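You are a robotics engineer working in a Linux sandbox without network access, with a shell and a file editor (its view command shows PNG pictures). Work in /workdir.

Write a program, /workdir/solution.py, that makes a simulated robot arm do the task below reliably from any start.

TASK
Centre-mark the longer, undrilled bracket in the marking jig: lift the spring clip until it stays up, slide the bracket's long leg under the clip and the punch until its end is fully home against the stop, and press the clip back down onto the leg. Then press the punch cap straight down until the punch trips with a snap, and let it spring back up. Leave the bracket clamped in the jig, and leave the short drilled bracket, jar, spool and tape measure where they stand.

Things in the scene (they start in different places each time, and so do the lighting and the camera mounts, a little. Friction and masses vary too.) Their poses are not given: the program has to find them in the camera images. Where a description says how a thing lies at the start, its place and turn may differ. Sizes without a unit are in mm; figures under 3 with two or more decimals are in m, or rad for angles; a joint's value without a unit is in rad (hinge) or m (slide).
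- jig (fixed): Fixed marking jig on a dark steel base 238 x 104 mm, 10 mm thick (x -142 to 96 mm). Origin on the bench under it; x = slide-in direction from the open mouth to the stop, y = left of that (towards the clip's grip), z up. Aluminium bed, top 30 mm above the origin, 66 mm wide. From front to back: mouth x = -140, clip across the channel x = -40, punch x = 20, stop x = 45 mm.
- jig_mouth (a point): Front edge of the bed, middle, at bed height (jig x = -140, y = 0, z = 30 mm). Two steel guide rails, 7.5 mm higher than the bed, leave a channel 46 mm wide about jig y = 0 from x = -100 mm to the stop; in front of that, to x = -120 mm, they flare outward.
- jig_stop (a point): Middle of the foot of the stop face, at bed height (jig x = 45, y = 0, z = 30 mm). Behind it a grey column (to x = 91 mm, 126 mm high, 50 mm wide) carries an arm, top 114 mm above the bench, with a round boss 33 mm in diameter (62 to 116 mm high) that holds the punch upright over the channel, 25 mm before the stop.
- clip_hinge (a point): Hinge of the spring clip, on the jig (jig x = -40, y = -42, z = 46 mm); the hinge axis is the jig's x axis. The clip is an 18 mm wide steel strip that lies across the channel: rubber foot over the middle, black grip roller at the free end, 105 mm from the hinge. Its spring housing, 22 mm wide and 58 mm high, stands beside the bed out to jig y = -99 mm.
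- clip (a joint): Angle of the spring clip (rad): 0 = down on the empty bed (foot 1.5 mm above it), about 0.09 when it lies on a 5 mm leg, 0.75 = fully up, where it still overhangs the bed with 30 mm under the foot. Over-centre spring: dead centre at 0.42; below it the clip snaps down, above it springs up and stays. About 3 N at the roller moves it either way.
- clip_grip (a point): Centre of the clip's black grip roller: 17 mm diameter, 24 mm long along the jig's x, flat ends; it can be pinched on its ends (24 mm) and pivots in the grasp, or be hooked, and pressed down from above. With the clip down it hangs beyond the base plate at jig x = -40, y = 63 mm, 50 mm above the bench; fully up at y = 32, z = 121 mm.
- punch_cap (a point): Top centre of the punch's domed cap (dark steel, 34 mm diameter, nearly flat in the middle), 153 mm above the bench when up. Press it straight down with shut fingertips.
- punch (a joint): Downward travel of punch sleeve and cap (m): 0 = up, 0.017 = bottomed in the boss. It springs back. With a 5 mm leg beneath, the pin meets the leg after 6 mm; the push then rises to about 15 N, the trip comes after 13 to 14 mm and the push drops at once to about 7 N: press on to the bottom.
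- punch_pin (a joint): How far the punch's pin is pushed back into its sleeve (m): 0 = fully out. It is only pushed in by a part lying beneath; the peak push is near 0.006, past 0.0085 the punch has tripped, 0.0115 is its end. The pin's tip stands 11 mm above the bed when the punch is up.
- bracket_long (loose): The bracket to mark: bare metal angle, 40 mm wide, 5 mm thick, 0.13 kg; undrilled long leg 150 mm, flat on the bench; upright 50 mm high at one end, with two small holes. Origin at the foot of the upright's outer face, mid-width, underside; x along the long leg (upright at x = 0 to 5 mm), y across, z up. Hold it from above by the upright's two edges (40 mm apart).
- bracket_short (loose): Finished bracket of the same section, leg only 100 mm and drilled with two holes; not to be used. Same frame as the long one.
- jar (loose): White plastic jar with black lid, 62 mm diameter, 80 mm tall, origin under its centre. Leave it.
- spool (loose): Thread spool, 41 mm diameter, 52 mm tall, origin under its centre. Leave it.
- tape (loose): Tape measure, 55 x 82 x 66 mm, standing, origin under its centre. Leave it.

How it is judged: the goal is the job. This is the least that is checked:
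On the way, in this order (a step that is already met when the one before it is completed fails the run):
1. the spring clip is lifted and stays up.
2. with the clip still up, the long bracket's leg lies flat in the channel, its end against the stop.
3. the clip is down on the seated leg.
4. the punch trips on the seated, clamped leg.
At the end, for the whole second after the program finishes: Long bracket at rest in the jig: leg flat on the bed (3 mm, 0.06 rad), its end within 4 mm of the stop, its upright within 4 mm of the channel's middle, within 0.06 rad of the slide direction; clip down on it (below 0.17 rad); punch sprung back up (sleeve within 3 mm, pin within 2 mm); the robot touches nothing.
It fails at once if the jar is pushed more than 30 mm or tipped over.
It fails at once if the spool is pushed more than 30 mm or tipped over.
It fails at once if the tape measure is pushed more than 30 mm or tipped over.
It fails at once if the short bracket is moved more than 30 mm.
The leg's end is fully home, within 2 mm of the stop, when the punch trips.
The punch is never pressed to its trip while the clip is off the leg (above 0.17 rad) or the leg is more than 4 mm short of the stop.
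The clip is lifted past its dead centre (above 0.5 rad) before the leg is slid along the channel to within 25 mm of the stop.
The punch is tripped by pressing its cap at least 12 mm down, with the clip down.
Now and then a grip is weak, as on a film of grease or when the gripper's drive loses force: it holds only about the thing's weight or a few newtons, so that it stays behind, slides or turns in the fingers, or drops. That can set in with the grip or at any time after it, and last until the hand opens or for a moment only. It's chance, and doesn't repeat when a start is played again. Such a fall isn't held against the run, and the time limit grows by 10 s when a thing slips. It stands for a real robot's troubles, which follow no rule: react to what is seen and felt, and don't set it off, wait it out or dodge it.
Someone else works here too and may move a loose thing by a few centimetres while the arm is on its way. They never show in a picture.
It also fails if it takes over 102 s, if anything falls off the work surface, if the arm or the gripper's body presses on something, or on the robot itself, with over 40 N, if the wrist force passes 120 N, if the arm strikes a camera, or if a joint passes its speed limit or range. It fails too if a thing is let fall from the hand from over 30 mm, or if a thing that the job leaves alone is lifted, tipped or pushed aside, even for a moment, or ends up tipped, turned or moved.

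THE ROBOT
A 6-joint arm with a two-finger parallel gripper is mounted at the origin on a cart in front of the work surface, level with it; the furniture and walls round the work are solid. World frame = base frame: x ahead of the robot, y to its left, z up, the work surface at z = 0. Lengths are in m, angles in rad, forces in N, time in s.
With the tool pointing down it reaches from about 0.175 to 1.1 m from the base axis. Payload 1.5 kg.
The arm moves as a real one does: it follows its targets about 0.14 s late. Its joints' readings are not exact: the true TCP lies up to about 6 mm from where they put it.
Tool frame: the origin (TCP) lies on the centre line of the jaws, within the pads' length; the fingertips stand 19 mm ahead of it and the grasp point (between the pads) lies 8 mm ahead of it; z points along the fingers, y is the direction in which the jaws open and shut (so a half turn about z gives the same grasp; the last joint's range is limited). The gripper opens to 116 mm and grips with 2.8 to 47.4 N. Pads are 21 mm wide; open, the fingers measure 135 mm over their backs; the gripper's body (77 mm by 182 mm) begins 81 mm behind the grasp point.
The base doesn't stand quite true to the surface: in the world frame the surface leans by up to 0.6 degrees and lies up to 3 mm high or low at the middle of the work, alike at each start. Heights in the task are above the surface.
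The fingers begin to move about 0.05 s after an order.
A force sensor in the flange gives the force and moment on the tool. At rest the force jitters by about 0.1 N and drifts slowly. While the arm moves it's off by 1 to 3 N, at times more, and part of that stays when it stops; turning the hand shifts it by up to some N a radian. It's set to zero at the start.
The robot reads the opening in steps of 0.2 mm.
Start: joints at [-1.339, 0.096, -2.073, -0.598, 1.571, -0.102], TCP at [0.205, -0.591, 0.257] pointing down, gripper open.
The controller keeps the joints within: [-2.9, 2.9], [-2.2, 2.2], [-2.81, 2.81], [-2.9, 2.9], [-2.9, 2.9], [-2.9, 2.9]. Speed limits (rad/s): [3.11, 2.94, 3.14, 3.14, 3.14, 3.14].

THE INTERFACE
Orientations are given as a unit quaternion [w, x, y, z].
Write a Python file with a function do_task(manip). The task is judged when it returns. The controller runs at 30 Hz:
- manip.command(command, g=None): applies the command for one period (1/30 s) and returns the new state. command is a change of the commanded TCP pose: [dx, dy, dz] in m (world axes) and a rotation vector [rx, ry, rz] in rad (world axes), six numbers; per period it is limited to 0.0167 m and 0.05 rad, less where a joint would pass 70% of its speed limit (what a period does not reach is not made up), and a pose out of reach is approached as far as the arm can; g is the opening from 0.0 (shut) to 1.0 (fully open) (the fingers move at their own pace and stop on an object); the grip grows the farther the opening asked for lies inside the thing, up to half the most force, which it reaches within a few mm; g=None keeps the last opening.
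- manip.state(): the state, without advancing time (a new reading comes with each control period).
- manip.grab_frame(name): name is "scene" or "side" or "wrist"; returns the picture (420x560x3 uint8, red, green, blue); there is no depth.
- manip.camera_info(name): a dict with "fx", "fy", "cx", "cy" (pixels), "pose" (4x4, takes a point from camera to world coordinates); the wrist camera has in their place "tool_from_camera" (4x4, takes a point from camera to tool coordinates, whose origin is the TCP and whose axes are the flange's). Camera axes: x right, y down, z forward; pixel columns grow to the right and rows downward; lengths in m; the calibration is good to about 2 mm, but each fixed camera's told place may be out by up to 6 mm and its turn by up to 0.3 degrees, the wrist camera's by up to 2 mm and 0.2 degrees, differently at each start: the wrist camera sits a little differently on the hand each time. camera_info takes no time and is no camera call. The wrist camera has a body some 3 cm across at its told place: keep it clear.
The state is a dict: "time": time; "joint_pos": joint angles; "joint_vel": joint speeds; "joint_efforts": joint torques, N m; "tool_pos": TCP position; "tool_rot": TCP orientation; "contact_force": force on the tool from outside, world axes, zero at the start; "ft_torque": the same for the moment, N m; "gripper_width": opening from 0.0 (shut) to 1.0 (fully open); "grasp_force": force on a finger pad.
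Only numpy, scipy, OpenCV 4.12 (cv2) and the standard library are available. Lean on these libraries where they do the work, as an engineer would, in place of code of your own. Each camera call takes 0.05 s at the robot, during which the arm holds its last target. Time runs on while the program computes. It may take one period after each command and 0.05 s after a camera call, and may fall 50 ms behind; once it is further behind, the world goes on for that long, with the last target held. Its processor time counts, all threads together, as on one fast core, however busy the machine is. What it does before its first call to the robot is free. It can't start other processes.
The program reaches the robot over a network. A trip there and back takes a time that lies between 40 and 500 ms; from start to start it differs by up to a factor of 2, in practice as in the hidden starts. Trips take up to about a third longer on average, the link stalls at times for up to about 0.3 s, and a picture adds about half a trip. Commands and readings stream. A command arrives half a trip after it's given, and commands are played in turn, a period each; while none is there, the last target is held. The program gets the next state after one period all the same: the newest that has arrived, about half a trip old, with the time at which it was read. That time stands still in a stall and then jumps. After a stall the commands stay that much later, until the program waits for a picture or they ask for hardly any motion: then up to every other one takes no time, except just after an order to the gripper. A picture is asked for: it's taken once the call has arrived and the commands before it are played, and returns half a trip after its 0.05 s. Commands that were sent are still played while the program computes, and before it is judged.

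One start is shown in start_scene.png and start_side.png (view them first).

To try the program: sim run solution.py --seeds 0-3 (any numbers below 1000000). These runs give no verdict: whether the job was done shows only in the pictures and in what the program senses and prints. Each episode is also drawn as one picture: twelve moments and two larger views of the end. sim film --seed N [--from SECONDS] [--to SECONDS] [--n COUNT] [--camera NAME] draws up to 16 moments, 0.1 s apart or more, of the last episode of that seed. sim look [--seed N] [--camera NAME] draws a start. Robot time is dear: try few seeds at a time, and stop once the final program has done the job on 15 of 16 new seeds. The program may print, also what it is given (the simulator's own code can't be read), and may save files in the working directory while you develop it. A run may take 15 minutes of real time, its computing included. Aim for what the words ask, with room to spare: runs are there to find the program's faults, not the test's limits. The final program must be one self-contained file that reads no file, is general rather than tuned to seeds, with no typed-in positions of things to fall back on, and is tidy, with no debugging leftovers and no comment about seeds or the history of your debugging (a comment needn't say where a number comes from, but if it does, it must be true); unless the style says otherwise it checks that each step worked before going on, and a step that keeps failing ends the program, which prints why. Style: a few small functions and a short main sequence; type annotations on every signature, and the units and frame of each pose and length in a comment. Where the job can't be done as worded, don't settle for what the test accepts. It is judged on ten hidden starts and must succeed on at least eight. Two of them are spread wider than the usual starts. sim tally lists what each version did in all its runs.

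View /workdir/start_scene.png

View /workdir/start_side.png

```bash
cd /workdir; ls -la; sim --help; sim run --help; sim look --help; sim film --help; python3 -V; nproc
```

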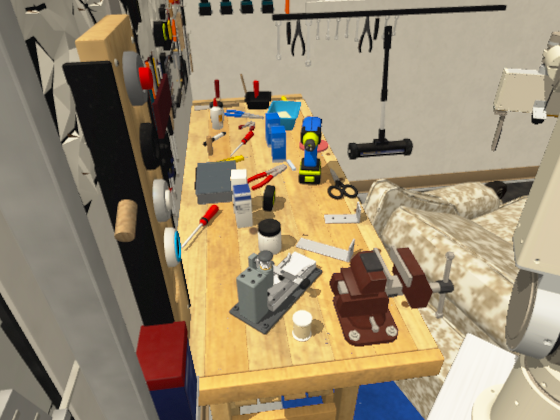

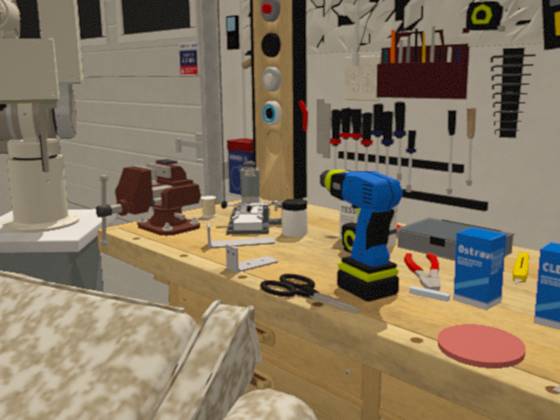

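```text
total 692
drwxr-xr-x  3 agent agent   4096 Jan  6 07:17 .
drwxr-xr-x 23 root  root    4096 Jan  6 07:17 ..
drwxr-xr-x  2 agent agent   4096 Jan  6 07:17 pics
-rw-r--r--  1 agent agent 324696 Jan  1  1970 start_scene.png
-rw-r--r--  1 agent agent 364733 Jan  1  1970 start_side.png
usage: sim [-h] {run,look,film,tally} ...

positional arguments:
  {run,look,film,tally}

options:
  -h, --help            show this help message and exit
usage: sim run [-h] [--seeds SEEDS] [--film] program

positional arguments:
  program

options:
  -h, --help     show this help message and exit
  --seeds SEEDS
  --film
usage: sim look [-h] [--seed SEED] [--camera CAMERA]

options:
  -h, --help       show this help message and exit
  --seed SEED
  --camera CAMERA
usage: sim film [-h] [--seed SEED] [--from START] [--to STOP] [--n N]
                [--camera CAMERA]

options:
  -h, --help       show this help message and exit
  --seed SEED
  --from START
  --to STOP
  --n N
  --camera CAMERA
Python 3.13.15
4
```

```bash
cd /workdir; for s in 1 2 3 4 5 6; do sim look --seed $s; done; sim look --seed 1 --camera wrist; ls pics; sim tally; python3 -c "import cv2,scipy,numpy;print(cv2.__version__,scipy.__version__,numpy.__version__)"; pip list 2>/dev/null
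```

```text
picture: /workdir/pics/look_1.png
picture: /workdir/pics/look_2.png
picture: /workdir/pics/look_3.png
picture: /workdir/pics/look_4.png
picture: /workdir/pics/look_5.png
picture: /workdir/pics/look_6.png
picture: /workdir/pics/look_7.png
look_1.png
look_2.png
look_3.png
look_4.png
look_5.png
look_6.png
look_7.png
no runs yet
4.12.0 1.16.1 2.3.5
```

```bash
cd /workdir; python3 -c "
import cv2,numpy as np
I=[cv2.imread(f'pics/look_{i}.png') for i in range(1,8)]
print([i.shape for i in I])
"
```

View /workdir/pics/look_1.png

View /workdir/pics/look_7.png

```text
[(420, 560, 3), (420, 560, 3), (420, 560, 3), (420, 560, 3), (420, 560, 3), (420, 560, 3), (420, 560, 3)]
```

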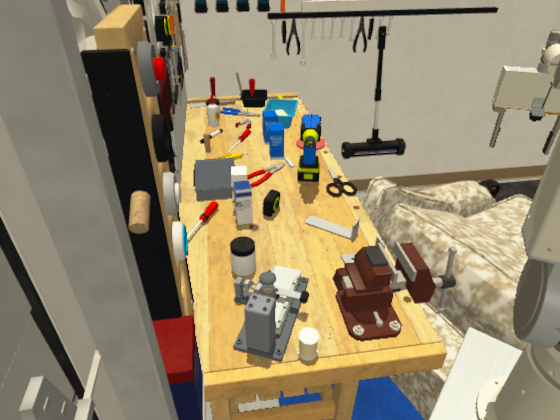

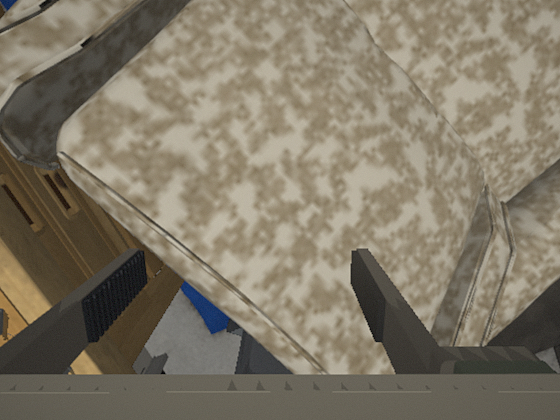

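```bash
cd /workdir; for s in 7 8 9 10 11 12 13; do sim look --seed $s; done >/dev/null; python3 -c "
import cv2,numpy as np
I=[cv2.resize(cv2.imread(f'pics/look_{i}.png')[150:400,160:460],None,fx=1.6,fy=1.6,interpolation=cv2.INTER_CUBIC) for i in [1,2,3,4,5,6,8,9,10,11,12,13]]
cv2.imwrite('m.png',np.vstack([np.hstack(I[i:i+4]) for i in (0,4,8)]))
"
cat > probe0.py <<'E'
import numpy as np, cv2, pickle
def do_task(m):
    np.set_printoptions(precision=4,suppress=True)
    print(m.state())
    for n in ('scene','side','wrist'):
        print(n,m.camera_info(n))
E
sim run probe0.py --seeds 1
```

View /workdir/m.png

```text
seed 1: ran (1.3 s)
  peaks (forces smoothed over 0.04 s; joint_speed as a share of its limit): {'wrist_N': 0.03, 'joint_speed': 0.0}
  printed:
    {'time': 0.0, 'joint_pos': array([-1.3395,  0.096 , -2.0738, -0.5975,  1.5708, -0.1025]), 'joint_vel': array([-0.0002,  0.0005, -0.0016,  0.0015,  0.0021,  0.0015]), 'joint_efforts': array([ -0.0155, -28.9098,  20.6352,  -2.358 ,   0.004 ,   0.0056]), 'tool_pos': array([ 0.2046, -0.5901,  0.2567]), 'tool_rot': array([-0.0005,  0.8147, -0.5798, -0.0006]), 'contact_force': array([0., 0., 0.]), 'ft_torque': array([0.0102, 0.0068, 0.0038]), 'grasp_force': 0.0, 'gripper_width': 0.9992932253059819}
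    scene {'fx': 402.70338769948285, 'fy': 402.70338769948285, 'cx': 273.80046251974306, 'cy': 213.19233176348055, 'pose': array([[-0.8025, -0.3405,  0.49  ,  0.1476],
           [-0.5967,  0.4651, -0.654 ,  0.549 ],
           [-0.0052, -0.8172, -0.5763,  0.6957],
           [ 0.    ,  0.    ,  0.    ,  1.    ]])}
    side {'fx': 573.9786725383034, 'fy': 573.9786725383034, 'cx': 285.0329827906895, 'cy': 194.34992607876117, 'pose': array([[ 0.9997, -0.0029, -0.0239,  0.6536],
           [ 0.0227, -0.2152,  0.9763, -1.4287],
           [-0.008 , -0.9766, -0.2151,  0.3796],
           [ 0.    ,  0.    ,  0.    ,  1.    ]])}
    wrist {'fx': 339.2940659083921, 'fy': 339.2940659083921, 'cx': 283.9141942217304, 'cy': 213.91575732457062, 'tool_from_camera': array([[-0.0001, -0.9662, -0.258 ,  0.0767],
           [ 1.    ,  0.0002, -0.0014,  0.0195],
           [ 0.0014, -0.258 ,  0.9662, -0.1604],
           [ 0.    ,  0.    ,  0.    ,  1.    ]])}
1 run
```

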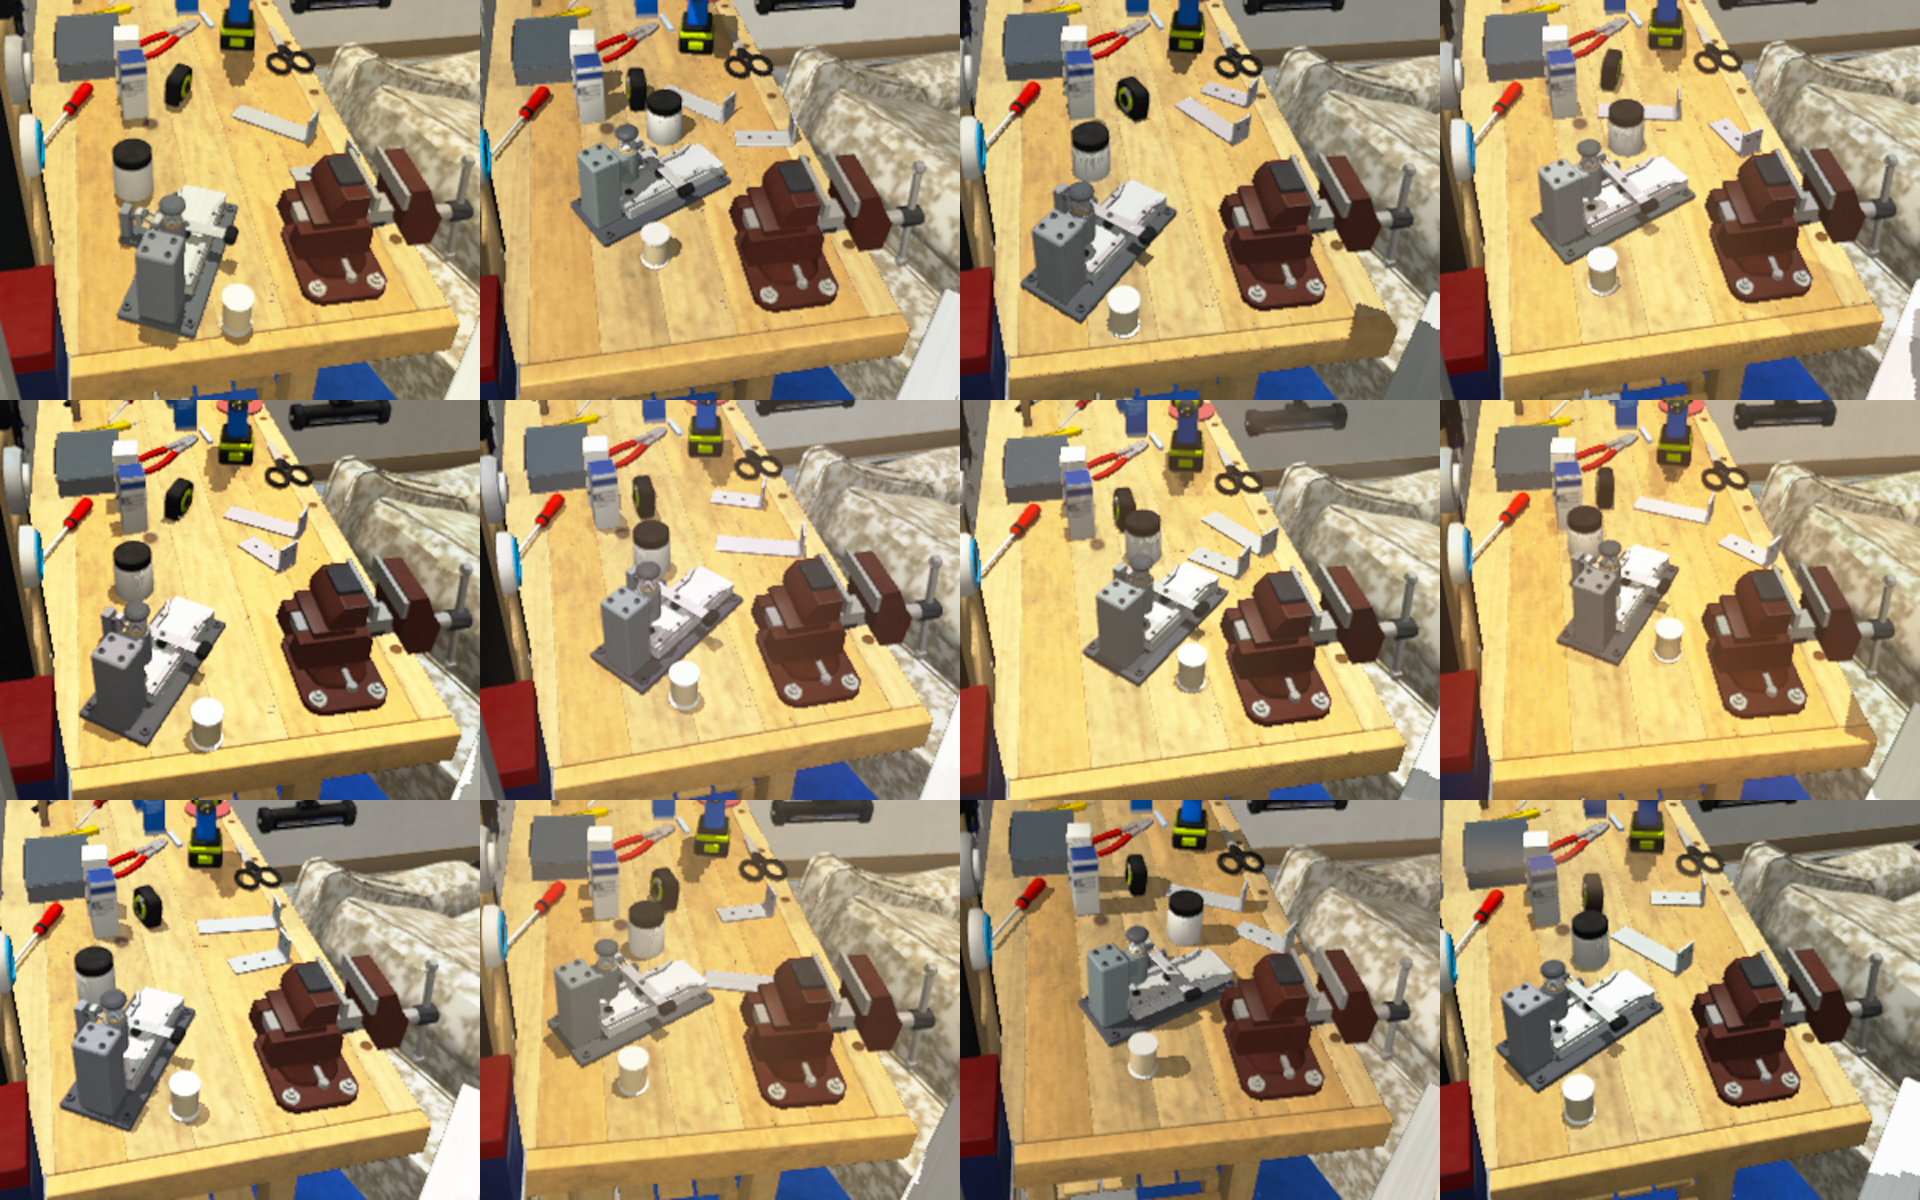

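```bash
cd /workdir; cat > o.py <<'E'
import cv2,numpy as np
T=np.array([[-0.8025, -0.3405,  0.49  ,  0.1476],[-0.5967,  0.4651, -0.654 ,  0.549 ],[-0.0052, -0.8172, -0.5763,  0.6957],[0,0,0,1]])
I=cv2.imread('pics/look_1.png')
xs=np.arange(-0.1,1.1,0.0012); ys=np.arange(0.5,-0.9,-0.0012)
X,Y=np.meshgrid(xs,ys); P=np.stack([X,Y,0*X],-1)
C=(P-T[:3,3])@T[:3,:3]
O=cv2.remap(I,(402.7*C[...,0]/C[...,2]+273.8).astype('f4'),(402.7*C[...,1]/C[...,2]+213.2).astype('f4'),cv2.INTER_CUBIC)
for x in np.arange(0,1.1,.1):
    u=int((x+.1)/.0012); cv2.line(O,(u,0),(u,2000),(255,0,0),1); cv2.putText(O,f'{x:.1f}',(u,20),0,.5,(0,0,255),2)
for y in np.arange(-.8,.5,.1):
    v=int((.5-y)/.0012); cv2.line(O,(0,v),(2000,v),(255,0,0),1); cv2.putText(O,f'{y:.1f}',(0,v),0,.5,(0,0,255),2)
cv2.imwrite('m.png',O)
E
python3 o.py
```

View /workdir/m.png

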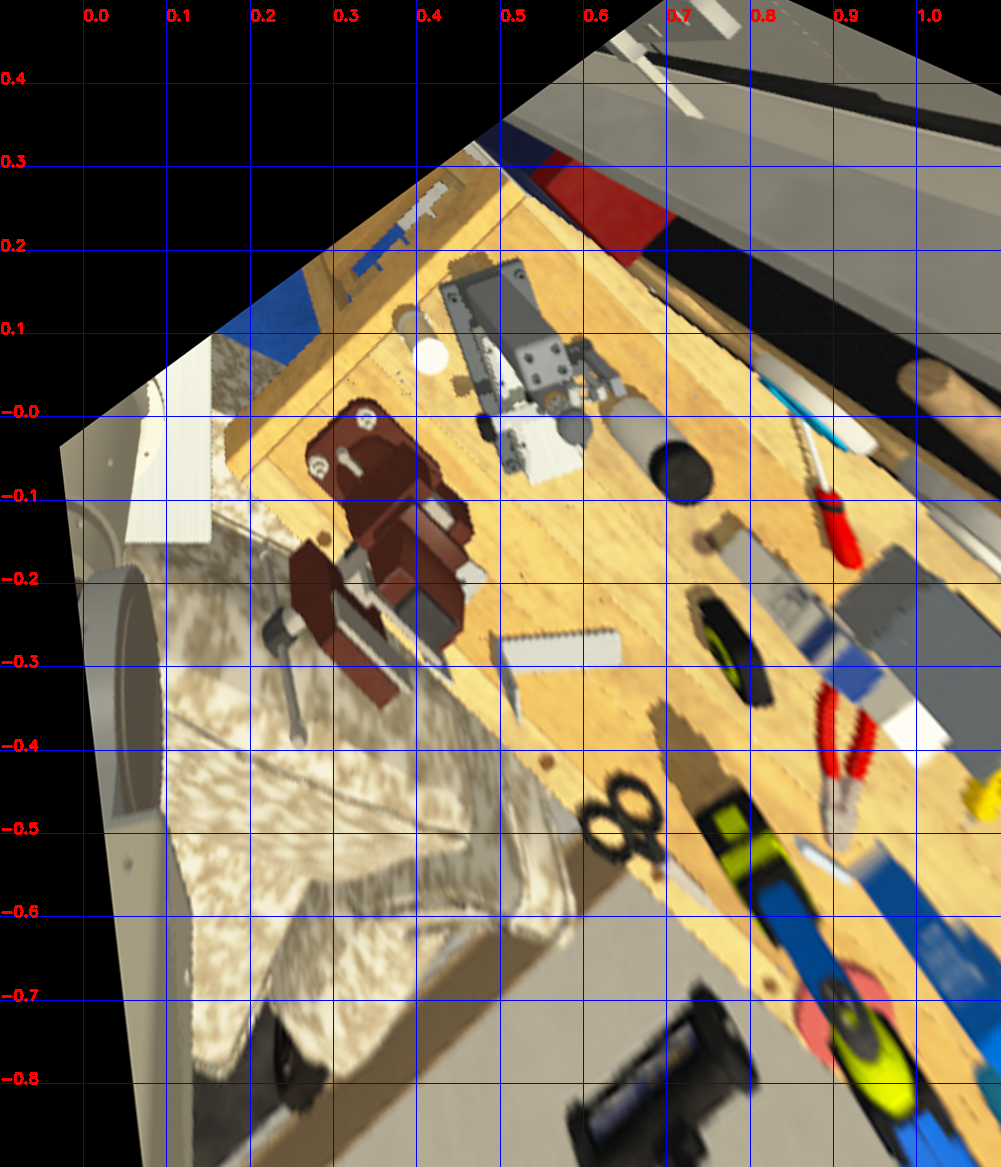

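```bash
cd /workdir; mkdir -p data; cat > probe1.py <<'E'
import numpy as np, cv2, pickle, time, os
from scipy.spatial.transform import Rotation as Rot
def R_of(s): q=s['tool_rot']; return Rot.from_quat([q[1],q[2],q[3],q[0]])
def down(yaw,tilt=0): return Rot.from_euler('z',yaw,degrees=True)*Rot.from_euler('x',180,degrees=True)*Rot.from_euler('y',tilt,degrees=True)
def do_task(m):
    np.set_printoptions(precision=4,suppress=True)
    s=m.state(); cur=[s['tool_pos'].copy(),R_of(s)]; log=[]; out=[]
    def step(p,R,g=None):
        s=m.command(np.r_[p-cur[0],(R*cur[1].inv()).as_rotvec()],g); cur[:]=[p,R]
        log.append((p,s)); return s
    def move(p,R,v=0.3):
        p=np.array(p,float);p0,R0=cur; rv=(R*R0.inv()).as_rotvec()
        n=int(max(np.linalg.norm(p-p0)/v,np.linalg.norm(rv)/0.9,0.4)*30*1.5)
        for i in range(1,n+1):
            t=i/n;t=t*t*(3-2*t); step(p0+t*(p-p0),Rot.from_rotvec(rv*t)*R0)
        for i in range(20): s=step(p,R)
        print('t',round(s['time'],2),len(log)/30,'err',s['tool_pos']-p,(R_of(s)*R.inv()).as_rotvec(),'F',s['contact_force'],'q',s['joint_pos'])
    def snap(n):
        t=m.state()['time'];im=m.grab_frame(n); s=m.state(); out.append(dict(name=n,im=im,info=m.camera_info(n),s=s)); print(n,t,s['time'])
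    snap('scene');snap('side')
    move([0.45,-0.28,0.28],down(0,10)); snap('wrist')
    move([0.44,-0.02,0.28],down(0,10)); snap('wrist')
    move([0.47,0.02,0.21],down(0,0)); snap('wrist')
    move([0.50,-0.06,0.21],down(85,0)); snap('wrist')
    for i in range(40): step(cur[0],cur[1],0.0)
    snap('wrist');snap('scene');snap('side')
    k=len(os.listdir('/workdir/data'))
    pickle.dump((out,log),open(f'/workdir/data/p1_{k}_{abs(hash(out[0]["im"].tobytes()))%1000}.pk','wb'))
E
sim run probe1.py --seeds 1; ls data
```

```text
seed 1: ran (13.37 s)
  peaks (forces smoothed over 0.04 s; joint_speed as a share of its limit): {'wrist_N': 1.02, 'joint_speed': 0.31}
  printed:
    scene 0.0 0.1333
    side 0.1333 0.3083
    t 3.05 2.7333333333333334 err [-0.0003 -0.0007  0.0009] [-0.0003 -0.0017 -0.0009] F [0.6404 4.2977 0.659 ] q [-0.7282 -0.1785 -2.3396 -0.7227  1.6874 -0.7196]
    wrist 3.05 3.2417
    t 5.2 4.7 err [-0.0001 -0.0004  0.0005] [-0.0001 -0.0016 -0.0001] F [1.0435 4.3915 0.7963] q [-0.2108 -0.4316 -2.5239 -0.6939  1.6074 -0.2075]
    wrist 5.2 5.3917
    t 6.66 5.966666666666667 err [-0.0002 -0.0009  0.0014] [-0.0003 -0.0024 -0.0011] F [ 1.1744  4.4908 -0.2041] q [-0.0958 -0.1688 -2.4443 -0.7072  1.5708 -0.0947]
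    wrist 6.6583 6.85
    t 9.97 9.1 err [ 0.     -0.0004  0.0008] [ 0.0013 -0.0002  0.    ] F [-3.2842  7.5508  0.1147] q [-0.2481 -0.086  -2.3753 -0.7183  1.5721 -1.7317]
    wrist 9.975 10.1583
    wrist 11.5 11.7
    scene 11.7 11.8667
    side 11.8667 12.0417
seed 1 drawn, picture: /workdir/pics/film_2_1.png
1 run
p1_0_764.pk
```

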